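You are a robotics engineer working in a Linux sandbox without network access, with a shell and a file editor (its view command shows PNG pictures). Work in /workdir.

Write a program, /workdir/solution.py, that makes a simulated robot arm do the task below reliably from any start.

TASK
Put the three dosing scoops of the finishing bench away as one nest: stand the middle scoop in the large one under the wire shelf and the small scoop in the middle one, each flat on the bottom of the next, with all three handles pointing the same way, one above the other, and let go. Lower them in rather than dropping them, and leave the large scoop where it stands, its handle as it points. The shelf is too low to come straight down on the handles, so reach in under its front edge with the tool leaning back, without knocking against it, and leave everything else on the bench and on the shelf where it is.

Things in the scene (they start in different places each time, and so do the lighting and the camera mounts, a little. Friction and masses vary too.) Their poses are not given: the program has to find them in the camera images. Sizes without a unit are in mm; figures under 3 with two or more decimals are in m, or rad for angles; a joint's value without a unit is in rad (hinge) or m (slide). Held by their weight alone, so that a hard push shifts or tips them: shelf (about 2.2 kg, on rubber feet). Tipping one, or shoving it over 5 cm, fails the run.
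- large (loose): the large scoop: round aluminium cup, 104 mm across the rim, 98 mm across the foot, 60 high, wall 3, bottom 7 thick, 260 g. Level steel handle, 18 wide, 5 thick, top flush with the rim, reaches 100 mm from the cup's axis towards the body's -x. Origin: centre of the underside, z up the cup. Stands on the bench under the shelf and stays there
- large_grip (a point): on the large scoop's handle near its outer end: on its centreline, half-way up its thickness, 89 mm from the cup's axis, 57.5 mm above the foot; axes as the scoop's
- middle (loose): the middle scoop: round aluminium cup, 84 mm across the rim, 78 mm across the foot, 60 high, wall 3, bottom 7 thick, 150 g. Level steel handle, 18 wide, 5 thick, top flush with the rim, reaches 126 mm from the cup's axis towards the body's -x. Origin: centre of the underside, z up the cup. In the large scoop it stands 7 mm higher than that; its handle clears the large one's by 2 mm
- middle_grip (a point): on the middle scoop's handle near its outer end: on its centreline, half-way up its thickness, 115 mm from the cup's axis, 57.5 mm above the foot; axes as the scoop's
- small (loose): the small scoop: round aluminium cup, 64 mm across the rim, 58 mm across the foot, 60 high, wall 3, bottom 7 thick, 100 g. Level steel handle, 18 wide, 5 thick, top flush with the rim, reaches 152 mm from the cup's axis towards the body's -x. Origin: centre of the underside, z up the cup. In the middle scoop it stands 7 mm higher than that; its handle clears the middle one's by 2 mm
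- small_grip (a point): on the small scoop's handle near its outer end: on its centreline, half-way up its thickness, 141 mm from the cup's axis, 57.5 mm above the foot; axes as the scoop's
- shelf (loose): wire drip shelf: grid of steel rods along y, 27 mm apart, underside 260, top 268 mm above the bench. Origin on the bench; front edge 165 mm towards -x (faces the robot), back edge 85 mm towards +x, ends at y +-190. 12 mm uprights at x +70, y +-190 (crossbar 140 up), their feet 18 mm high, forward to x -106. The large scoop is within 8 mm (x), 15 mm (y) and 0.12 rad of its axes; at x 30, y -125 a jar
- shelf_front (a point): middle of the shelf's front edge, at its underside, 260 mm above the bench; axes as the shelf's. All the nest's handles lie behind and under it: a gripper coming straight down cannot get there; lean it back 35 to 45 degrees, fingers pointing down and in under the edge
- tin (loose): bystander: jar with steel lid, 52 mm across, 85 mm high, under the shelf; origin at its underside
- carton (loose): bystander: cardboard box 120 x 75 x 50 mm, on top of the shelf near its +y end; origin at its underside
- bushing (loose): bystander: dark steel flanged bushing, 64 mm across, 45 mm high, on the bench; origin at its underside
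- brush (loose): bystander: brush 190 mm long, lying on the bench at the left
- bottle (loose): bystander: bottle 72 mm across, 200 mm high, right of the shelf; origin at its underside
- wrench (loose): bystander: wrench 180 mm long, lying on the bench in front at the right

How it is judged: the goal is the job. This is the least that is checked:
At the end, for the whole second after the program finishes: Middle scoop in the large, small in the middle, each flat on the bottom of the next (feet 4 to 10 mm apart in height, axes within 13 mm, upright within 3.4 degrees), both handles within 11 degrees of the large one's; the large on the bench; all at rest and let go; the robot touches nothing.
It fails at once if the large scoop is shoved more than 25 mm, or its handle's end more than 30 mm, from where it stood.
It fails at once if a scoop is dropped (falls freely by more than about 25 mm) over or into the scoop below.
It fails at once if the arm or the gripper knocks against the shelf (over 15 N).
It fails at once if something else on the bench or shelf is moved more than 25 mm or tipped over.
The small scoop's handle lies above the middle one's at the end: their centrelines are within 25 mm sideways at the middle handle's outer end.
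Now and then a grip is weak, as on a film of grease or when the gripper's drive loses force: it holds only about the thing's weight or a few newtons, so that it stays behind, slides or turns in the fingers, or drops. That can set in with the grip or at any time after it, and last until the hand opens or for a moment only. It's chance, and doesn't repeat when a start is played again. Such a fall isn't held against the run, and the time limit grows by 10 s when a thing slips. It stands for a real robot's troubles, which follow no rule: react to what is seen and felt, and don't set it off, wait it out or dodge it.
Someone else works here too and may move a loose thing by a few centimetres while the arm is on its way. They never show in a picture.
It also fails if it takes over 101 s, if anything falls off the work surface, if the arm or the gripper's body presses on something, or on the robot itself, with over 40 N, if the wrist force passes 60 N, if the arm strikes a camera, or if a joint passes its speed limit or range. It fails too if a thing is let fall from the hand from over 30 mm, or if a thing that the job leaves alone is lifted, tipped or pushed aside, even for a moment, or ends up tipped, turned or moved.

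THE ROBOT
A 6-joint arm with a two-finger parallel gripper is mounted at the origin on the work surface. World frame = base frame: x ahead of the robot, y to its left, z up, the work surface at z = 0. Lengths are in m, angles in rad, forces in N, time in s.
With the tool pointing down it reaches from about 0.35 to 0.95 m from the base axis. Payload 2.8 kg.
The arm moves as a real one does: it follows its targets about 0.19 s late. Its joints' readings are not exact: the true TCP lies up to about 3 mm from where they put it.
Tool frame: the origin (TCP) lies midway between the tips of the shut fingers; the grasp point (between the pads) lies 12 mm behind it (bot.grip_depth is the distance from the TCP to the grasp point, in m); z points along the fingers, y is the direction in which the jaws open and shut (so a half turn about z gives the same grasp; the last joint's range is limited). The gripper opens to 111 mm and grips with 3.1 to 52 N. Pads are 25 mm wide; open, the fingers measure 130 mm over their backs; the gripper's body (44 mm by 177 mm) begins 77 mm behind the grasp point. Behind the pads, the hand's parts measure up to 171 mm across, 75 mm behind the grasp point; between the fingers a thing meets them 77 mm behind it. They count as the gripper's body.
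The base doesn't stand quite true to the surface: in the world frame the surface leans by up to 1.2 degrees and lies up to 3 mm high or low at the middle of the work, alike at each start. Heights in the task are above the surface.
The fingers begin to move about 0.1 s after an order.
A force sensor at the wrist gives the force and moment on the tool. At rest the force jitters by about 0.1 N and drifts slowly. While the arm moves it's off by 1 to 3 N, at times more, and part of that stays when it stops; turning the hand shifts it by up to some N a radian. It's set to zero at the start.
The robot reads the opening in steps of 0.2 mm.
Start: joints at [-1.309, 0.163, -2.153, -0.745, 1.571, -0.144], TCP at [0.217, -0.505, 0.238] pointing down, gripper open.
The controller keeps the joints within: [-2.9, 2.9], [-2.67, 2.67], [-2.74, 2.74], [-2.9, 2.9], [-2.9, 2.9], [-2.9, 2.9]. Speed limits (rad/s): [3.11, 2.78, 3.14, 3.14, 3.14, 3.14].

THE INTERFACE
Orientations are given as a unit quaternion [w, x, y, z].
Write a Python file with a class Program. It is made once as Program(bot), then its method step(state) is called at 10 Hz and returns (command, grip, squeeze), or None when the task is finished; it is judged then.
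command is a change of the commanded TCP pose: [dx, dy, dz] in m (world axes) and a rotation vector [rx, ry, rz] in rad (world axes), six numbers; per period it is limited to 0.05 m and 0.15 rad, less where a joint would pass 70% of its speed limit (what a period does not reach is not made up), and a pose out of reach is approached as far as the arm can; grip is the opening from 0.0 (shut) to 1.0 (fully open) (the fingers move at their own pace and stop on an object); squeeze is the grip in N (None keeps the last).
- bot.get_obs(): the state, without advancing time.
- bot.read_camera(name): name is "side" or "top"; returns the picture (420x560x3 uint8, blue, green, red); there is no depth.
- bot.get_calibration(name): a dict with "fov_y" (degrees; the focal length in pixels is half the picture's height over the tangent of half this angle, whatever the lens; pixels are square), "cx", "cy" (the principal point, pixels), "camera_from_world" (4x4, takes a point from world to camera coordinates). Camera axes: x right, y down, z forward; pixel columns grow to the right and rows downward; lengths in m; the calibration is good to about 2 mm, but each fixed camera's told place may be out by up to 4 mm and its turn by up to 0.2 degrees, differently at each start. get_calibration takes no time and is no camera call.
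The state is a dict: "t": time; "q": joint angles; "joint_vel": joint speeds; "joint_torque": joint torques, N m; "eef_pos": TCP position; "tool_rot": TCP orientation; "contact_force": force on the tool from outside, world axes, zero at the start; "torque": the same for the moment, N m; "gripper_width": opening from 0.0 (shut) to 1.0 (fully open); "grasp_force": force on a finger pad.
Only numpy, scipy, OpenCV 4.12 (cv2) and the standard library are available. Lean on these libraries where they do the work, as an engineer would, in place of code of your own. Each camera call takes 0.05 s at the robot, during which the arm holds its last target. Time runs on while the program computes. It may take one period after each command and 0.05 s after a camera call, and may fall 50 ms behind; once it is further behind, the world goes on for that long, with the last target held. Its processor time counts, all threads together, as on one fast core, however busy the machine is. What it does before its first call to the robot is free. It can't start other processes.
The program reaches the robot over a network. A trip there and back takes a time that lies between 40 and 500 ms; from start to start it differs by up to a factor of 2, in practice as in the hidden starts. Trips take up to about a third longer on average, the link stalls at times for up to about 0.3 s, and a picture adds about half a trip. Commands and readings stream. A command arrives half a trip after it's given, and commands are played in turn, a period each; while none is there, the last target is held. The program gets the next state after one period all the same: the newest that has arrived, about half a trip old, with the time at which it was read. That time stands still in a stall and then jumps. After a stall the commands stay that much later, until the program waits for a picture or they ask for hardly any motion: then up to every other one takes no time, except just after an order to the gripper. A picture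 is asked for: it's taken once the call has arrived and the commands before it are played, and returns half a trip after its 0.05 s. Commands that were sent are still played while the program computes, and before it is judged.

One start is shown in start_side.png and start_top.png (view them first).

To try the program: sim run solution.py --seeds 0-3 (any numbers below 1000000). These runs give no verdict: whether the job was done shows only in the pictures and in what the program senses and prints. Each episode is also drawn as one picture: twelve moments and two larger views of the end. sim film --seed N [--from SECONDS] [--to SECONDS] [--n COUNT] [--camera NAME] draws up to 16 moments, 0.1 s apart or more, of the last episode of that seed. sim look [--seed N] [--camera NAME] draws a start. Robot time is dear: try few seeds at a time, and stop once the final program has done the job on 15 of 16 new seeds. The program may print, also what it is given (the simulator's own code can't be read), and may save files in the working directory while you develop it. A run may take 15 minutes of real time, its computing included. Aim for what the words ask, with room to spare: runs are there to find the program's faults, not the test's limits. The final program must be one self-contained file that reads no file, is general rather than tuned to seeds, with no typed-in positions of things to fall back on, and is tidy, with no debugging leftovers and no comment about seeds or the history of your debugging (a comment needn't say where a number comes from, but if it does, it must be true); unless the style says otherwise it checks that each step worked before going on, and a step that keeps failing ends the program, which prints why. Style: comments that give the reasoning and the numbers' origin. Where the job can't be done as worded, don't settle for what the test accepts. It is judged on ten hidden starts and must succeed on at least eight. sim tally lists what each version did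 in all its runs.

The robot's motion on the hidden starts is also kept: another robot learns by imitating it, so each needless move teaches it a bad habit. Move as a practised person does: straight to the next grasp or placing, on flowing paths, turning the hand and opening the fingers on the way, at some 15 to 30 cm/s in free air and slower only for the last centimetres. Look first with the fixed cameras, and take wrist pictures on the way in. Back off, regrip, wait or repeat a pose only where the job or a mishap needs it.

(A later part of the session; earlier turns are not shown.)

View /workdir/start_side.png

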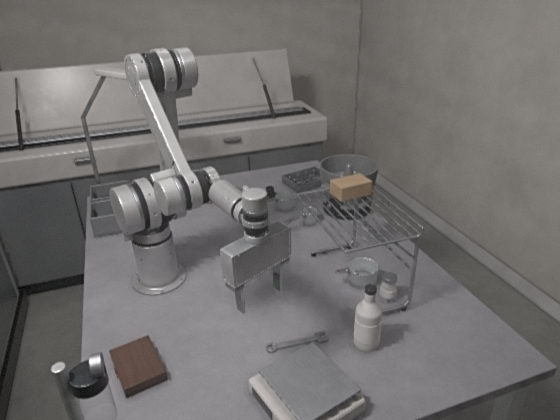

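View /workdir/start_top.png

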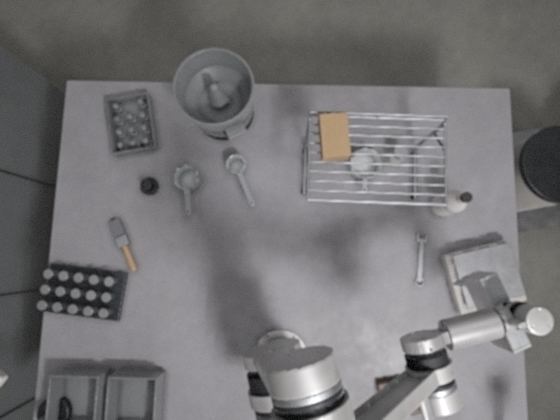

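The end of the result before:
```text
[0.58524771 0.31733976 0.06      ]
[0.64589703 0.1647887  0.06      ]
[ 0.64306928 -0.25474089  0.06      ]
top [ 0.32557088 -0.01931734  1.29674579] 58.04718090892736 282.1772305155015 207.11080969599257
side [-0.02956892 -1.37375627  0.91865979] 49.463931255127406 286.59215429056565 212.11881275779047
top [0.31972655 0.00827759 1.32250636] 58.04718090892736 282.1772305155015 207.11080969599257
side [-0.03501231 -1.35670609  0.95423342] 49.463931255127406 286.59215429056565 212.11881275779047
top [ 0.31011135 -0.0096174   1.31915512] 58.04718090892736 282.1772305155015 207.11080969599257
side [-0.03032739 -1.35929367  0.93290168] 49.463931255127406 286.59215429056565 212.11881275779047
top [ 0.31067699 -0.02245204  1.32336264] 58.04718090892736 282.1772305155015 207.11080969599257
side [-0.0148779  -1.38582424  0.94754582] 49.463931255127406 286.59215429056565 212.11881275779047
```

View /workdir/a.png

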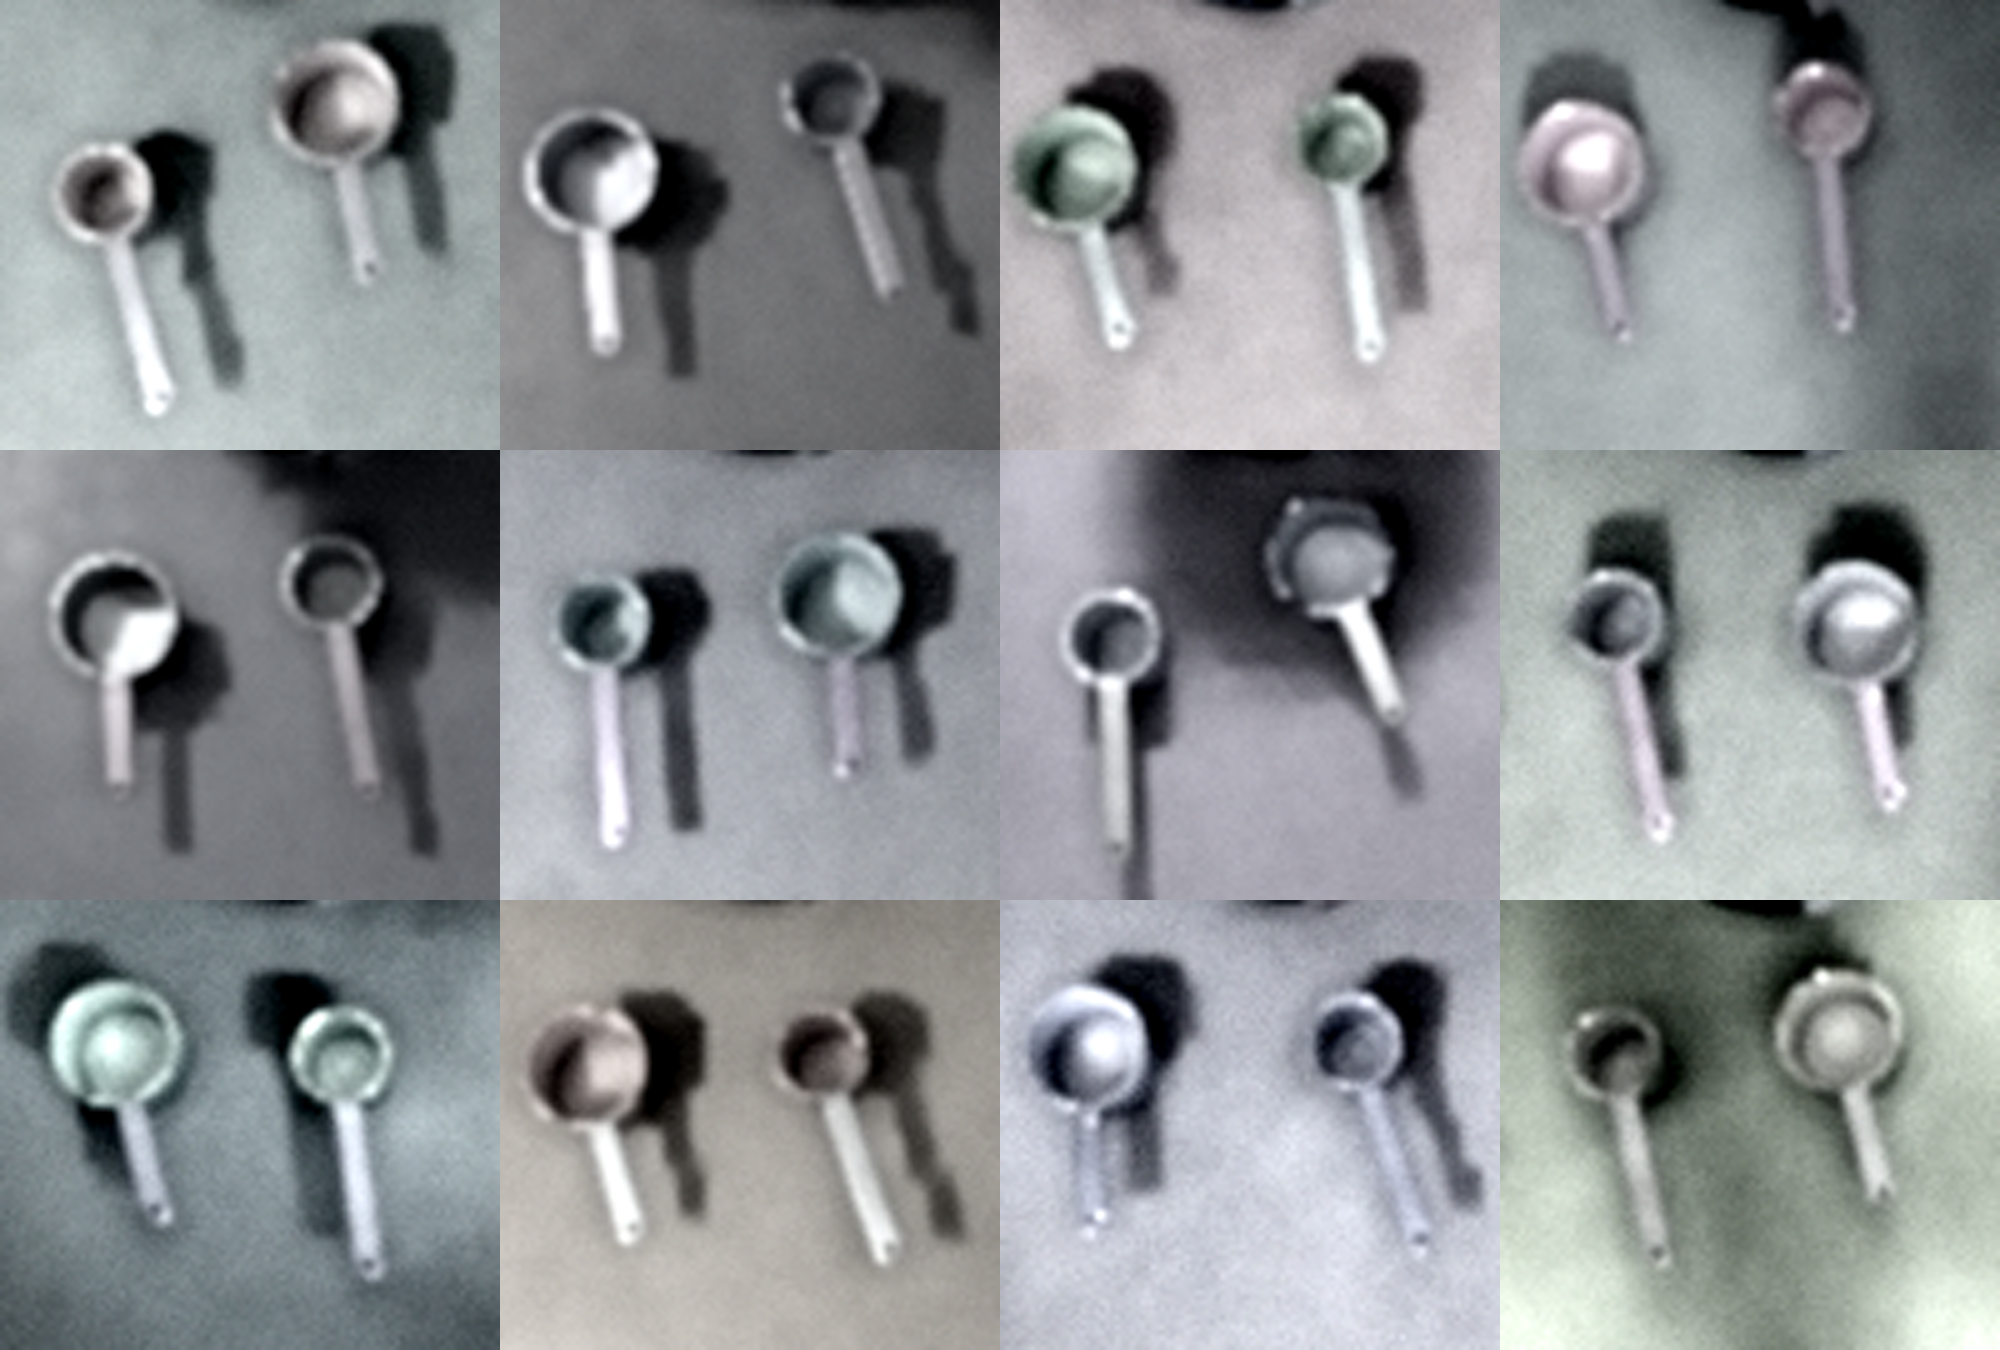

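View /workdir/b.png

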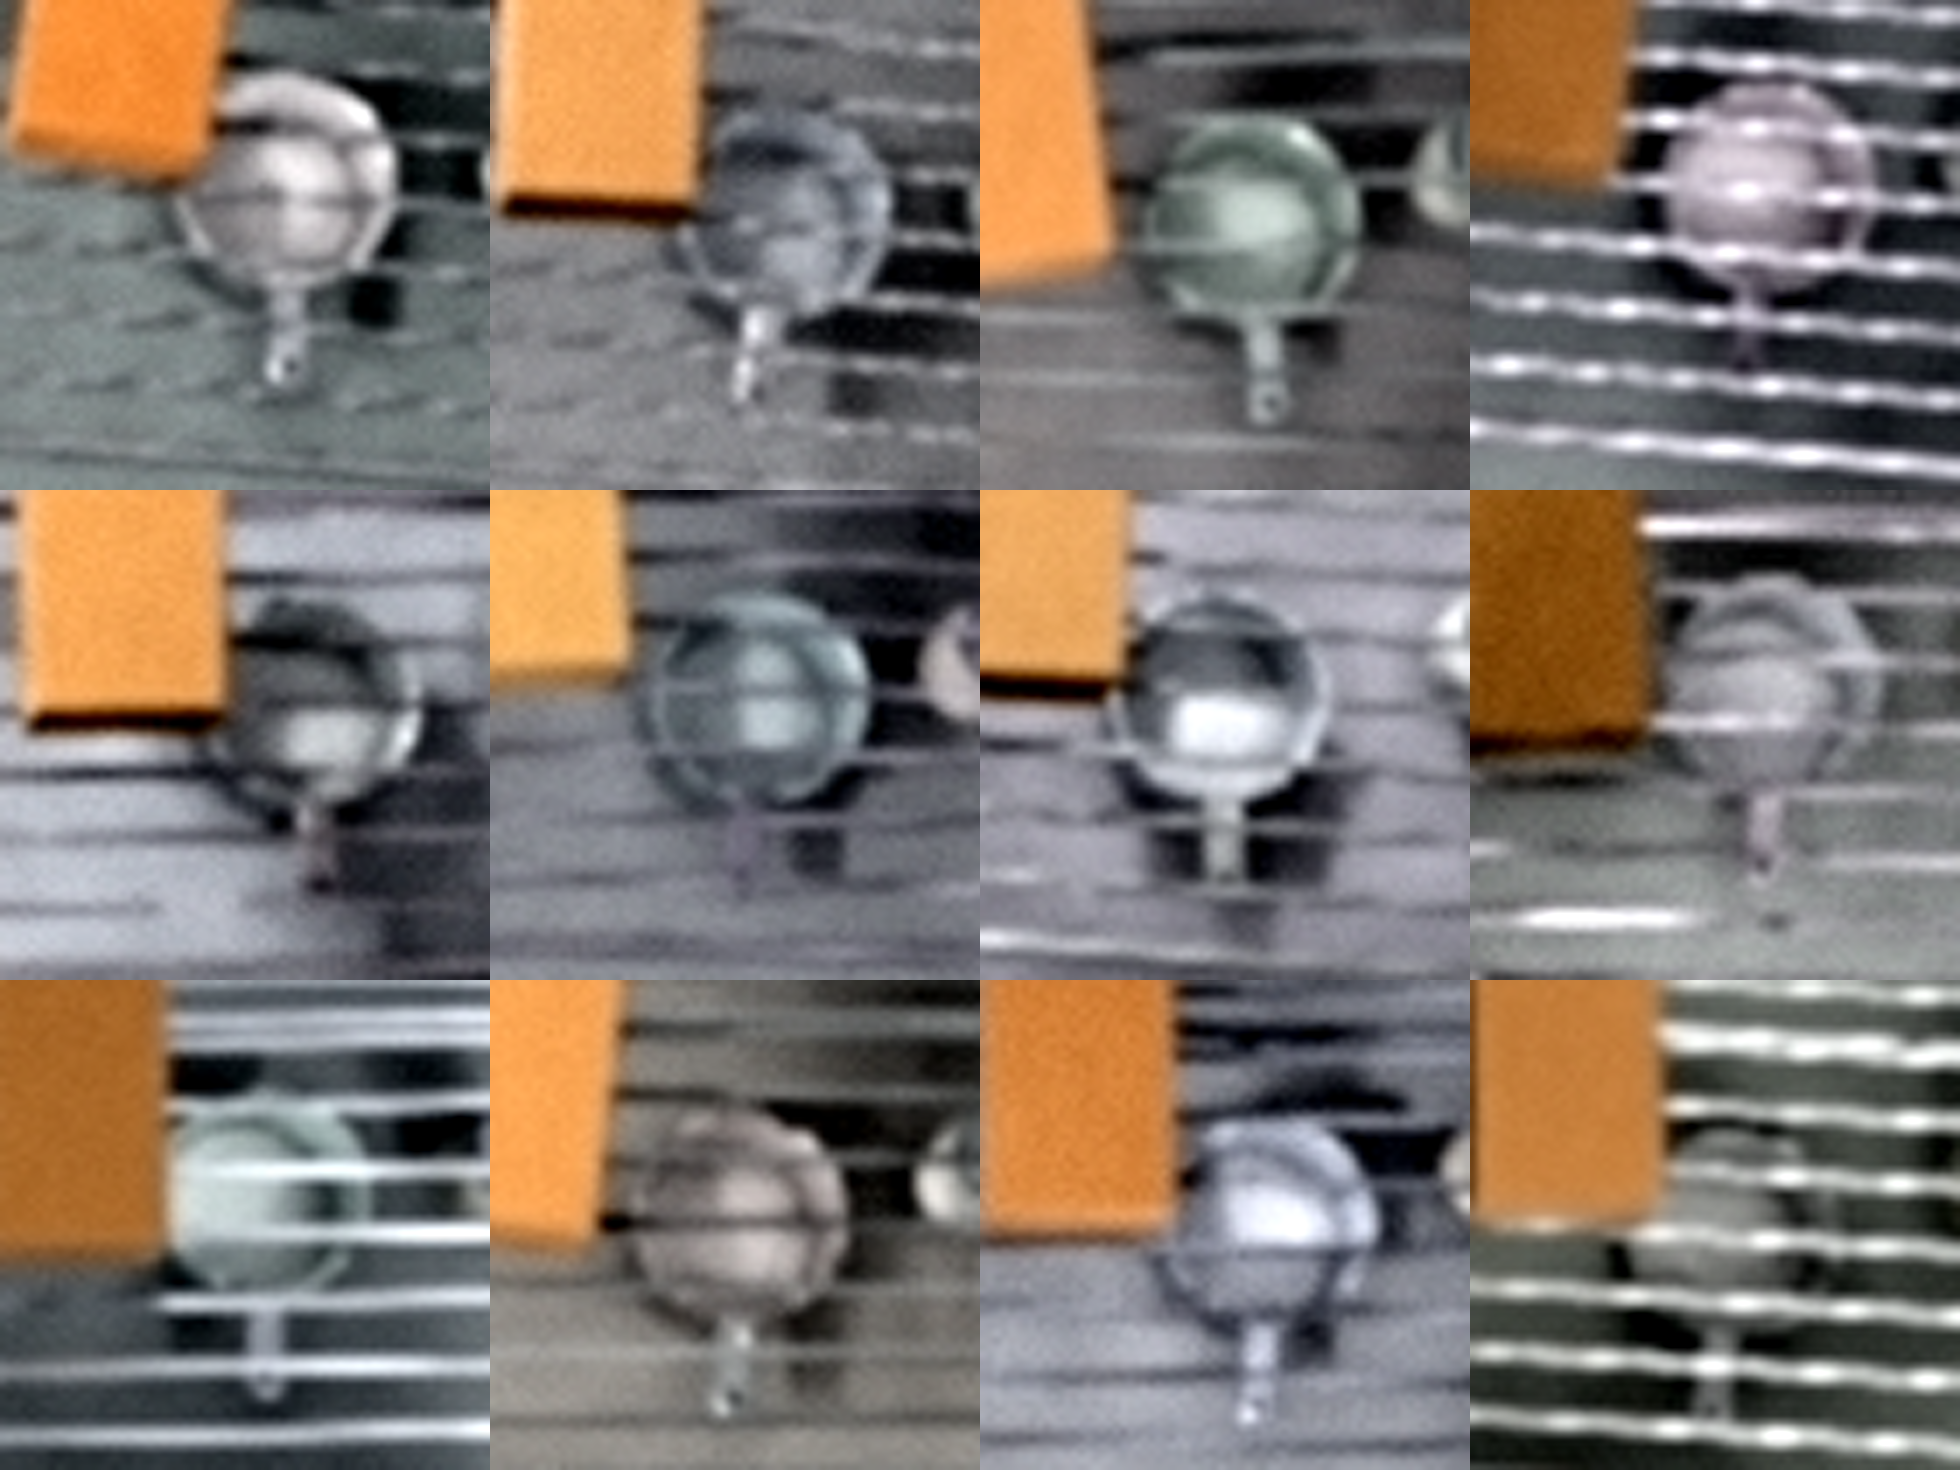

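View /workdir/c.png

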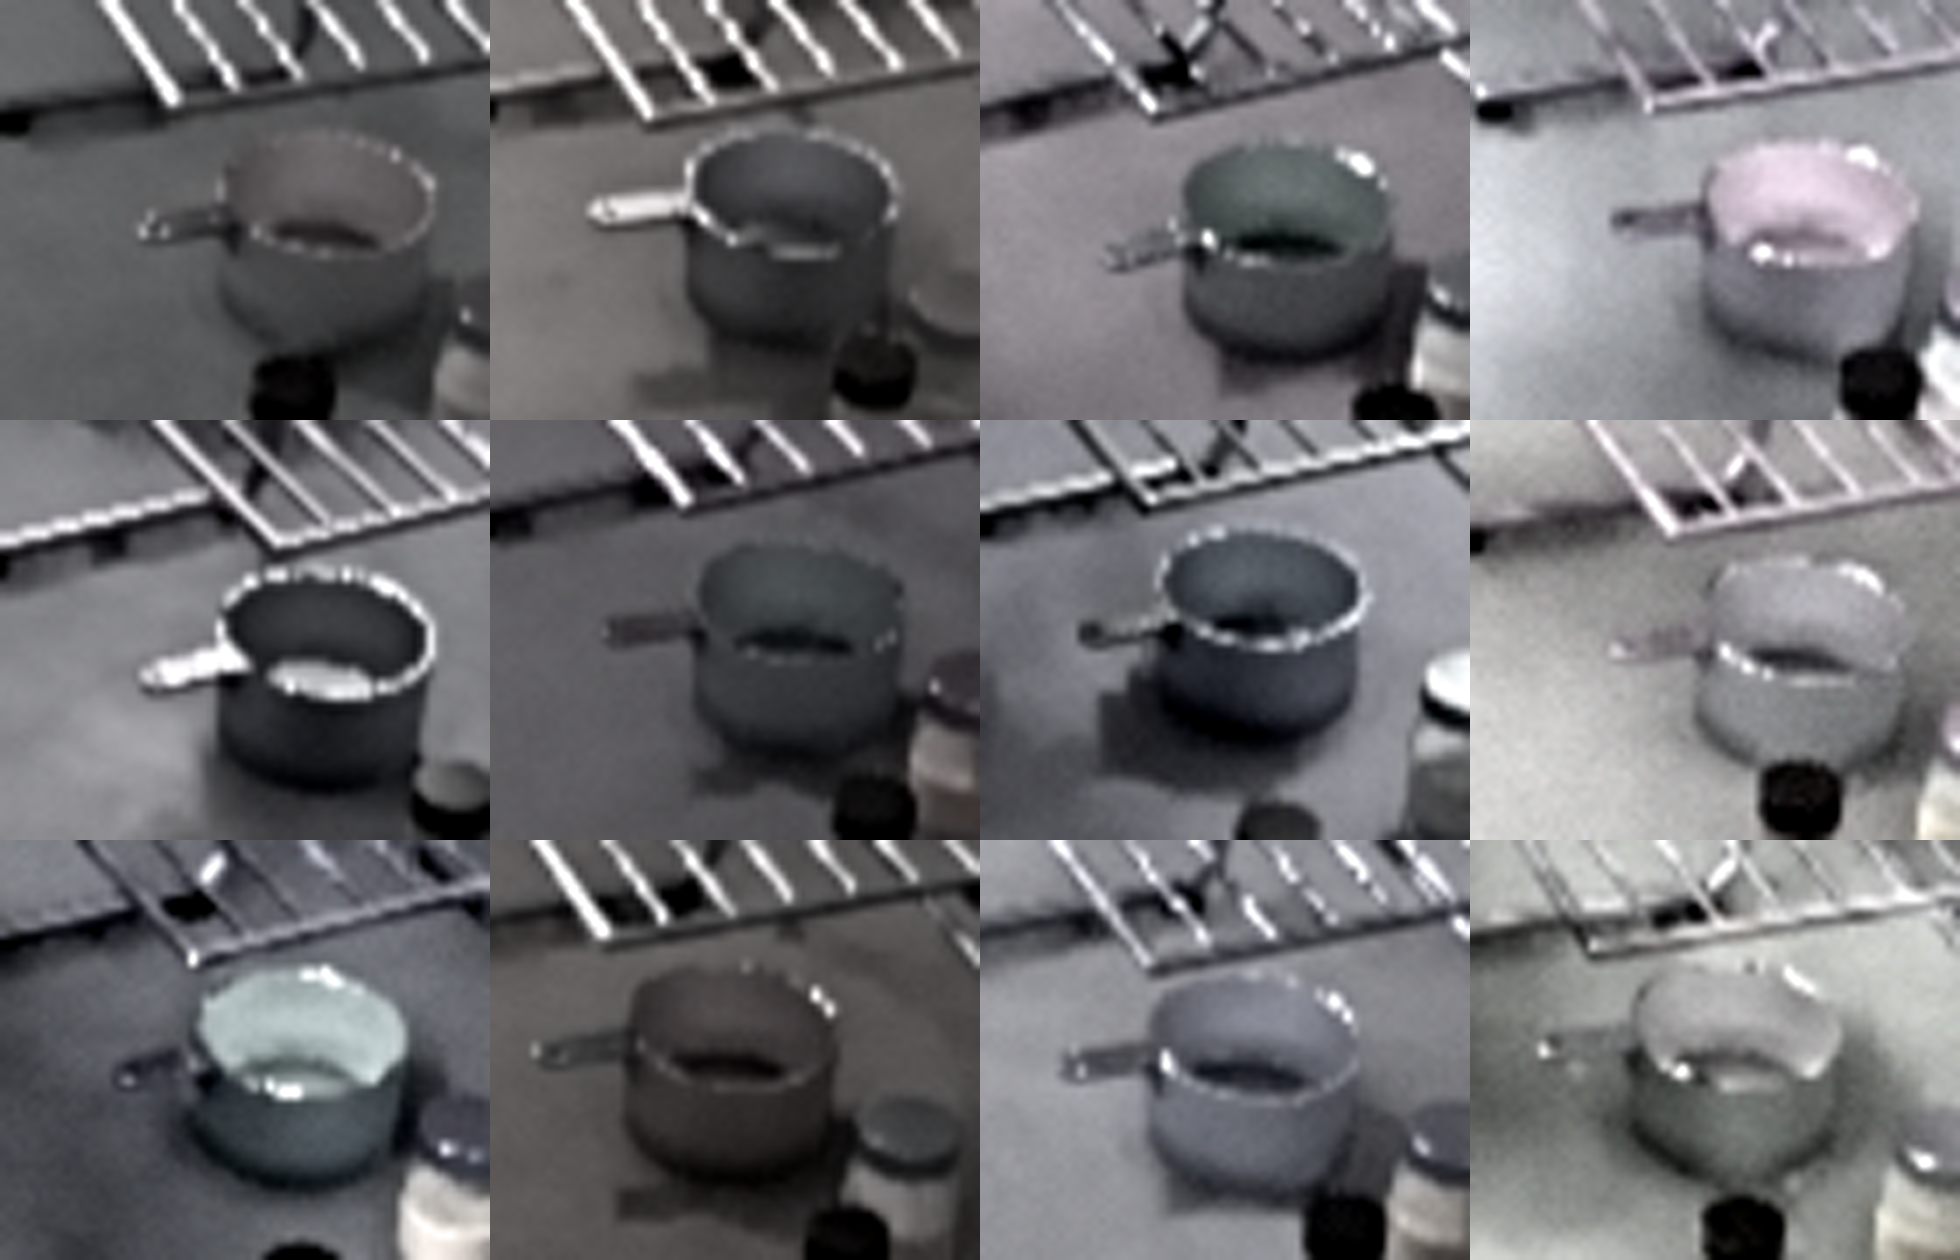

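```bash
cd /workdir; cat > probe.py <<'E'
import numpy as np, pickle, os
from scipy.spatial.transform import Rotation as Ro
def rot(yaw,lean):
    c,s=np.cos(lean),np.sin(lean)
    return Ro.from_euler('z',yaw)*Ro.from_matrix([[c,0,s],[0,-1,0],[s,0,-c]])
class Program:
    def __init__(s,bot):
        s.bot=bot;s.st=bot.get_obs();s.p=s.st['eef_pos'].copy();s.R=Ro.from_quat(s.st['tool_rot'],scalar_first=True)
        s.g=0.;s.log=[];s.pics=[];s.touch=[];s.gen=s.run()
    def to(s,p,R):
        c=np.r_[p-s.p,(R*s.R.inv()).as_rotvec()];s.p=np.array(p);s.R=R;return c
    def move(s,p,R,v=.2):
        p=np.array(p,float);p0,R0=s.p,s.R;rv=(R*R0.inv()).as_rotvec()
        n=int(max(np.linalg.norm(p-p0)/v,np.linalg.norm(rv)/.6,.4)*15)
        for i in range(1,n+1):
            u=i/n;u=u*u*(3-2*u)
            yield s.to(p0+u*(p-p0),Ro.from_rotvec(rv*u)*R0)
    def wait(s,n):
        for i in range(n): yield np.zeros(6)
    def probe(s,x,y,R,z0=.014):
        yield from s.move([x,y,.06],R); yield from s.move([x,y,z0],R); yield from s.wait(5)
        f0=s.st['contact_force'][2]
        for i in range(50):
            yield s.to(s.p-[0,0,.0007],R)
            if s.st['contact_force'][2]-f0>3: break
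        yield s.to(s.p+[0,0,.001],R)
        yield from s.wait(4)
        print('touch',s.st['eef_pos'].round(4),s.p.round(4),(s.st['contact_force'][2]-f0).round(1))
        yield from s.move([x,y,.06],R)
    def pic(s):
        yield from s.wait(6)
        s.pics.append(dict(st=s.st,top=s.bot.read_camera('top'),side=s.bot.read_camera('side')))
        print('pic',s.st['eef_pos'].round(4),s.p.round(4),s.st['q'].round(2))
    def run(s):
        yield from s.move([.36,-.25,.15],rot(-.5,0))
        for x,y in[(.36,-.25),(.38,0),(.54,.06),(.38,.30)]:
            yield from s.probe(x,y,rot(np.arctan2(y,x) if x<.5 else 0,0))
        yield from s.move([.45,.25,.13],rot(.3,.75)); yield from s.pic()
        yield from s.probe(.53,.06,rot(0,.75),.022)
        yield from s.move([.47,.06,.12],rot(0,.75)); yield from s.pic()
        yield from s.move([.45,-.22,.10],rot(-.1,.75)); yield from s.pic()
        yield from s.probe(.47,-.22,rot(-.1,.75),.022)
        pickle.dump(dict(log=s.log,pics=s.pics,cal={c:s.bot.get_calibration(c) for c in('top','side')}),open('/workdir/probe%d.pkl'%len([f for f in os.listdir('/workdir') if f.startswith('probe') and f.endswith('pkl')]),'wb'))
    def step(s,st):
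        s.st=st;s.log.append((st,s.p.copy(),s.R.as_quat()))
        c=next(s.gen,None)
        return None if c is None else (c,s.g,20)
E
sim run probe.py --seeds 0; ls pics
```

```text
seed 0: stopped at 7.09 s: the force at the wrist passed 60 N (7.09 s)
  peaks (forces smoothed over 0.04 s; joint_speed as a share of its limit): {'wrist_N': 61.97, 'joint_speed': 0.35}
seed 0 drawn, picture: /workdir/pics/film_13_0.png
1 run
film_13_0.png
look_1.png
look_2.png
look_3.png
look_4.png
```

View /workdir/pics/film_13_0.png

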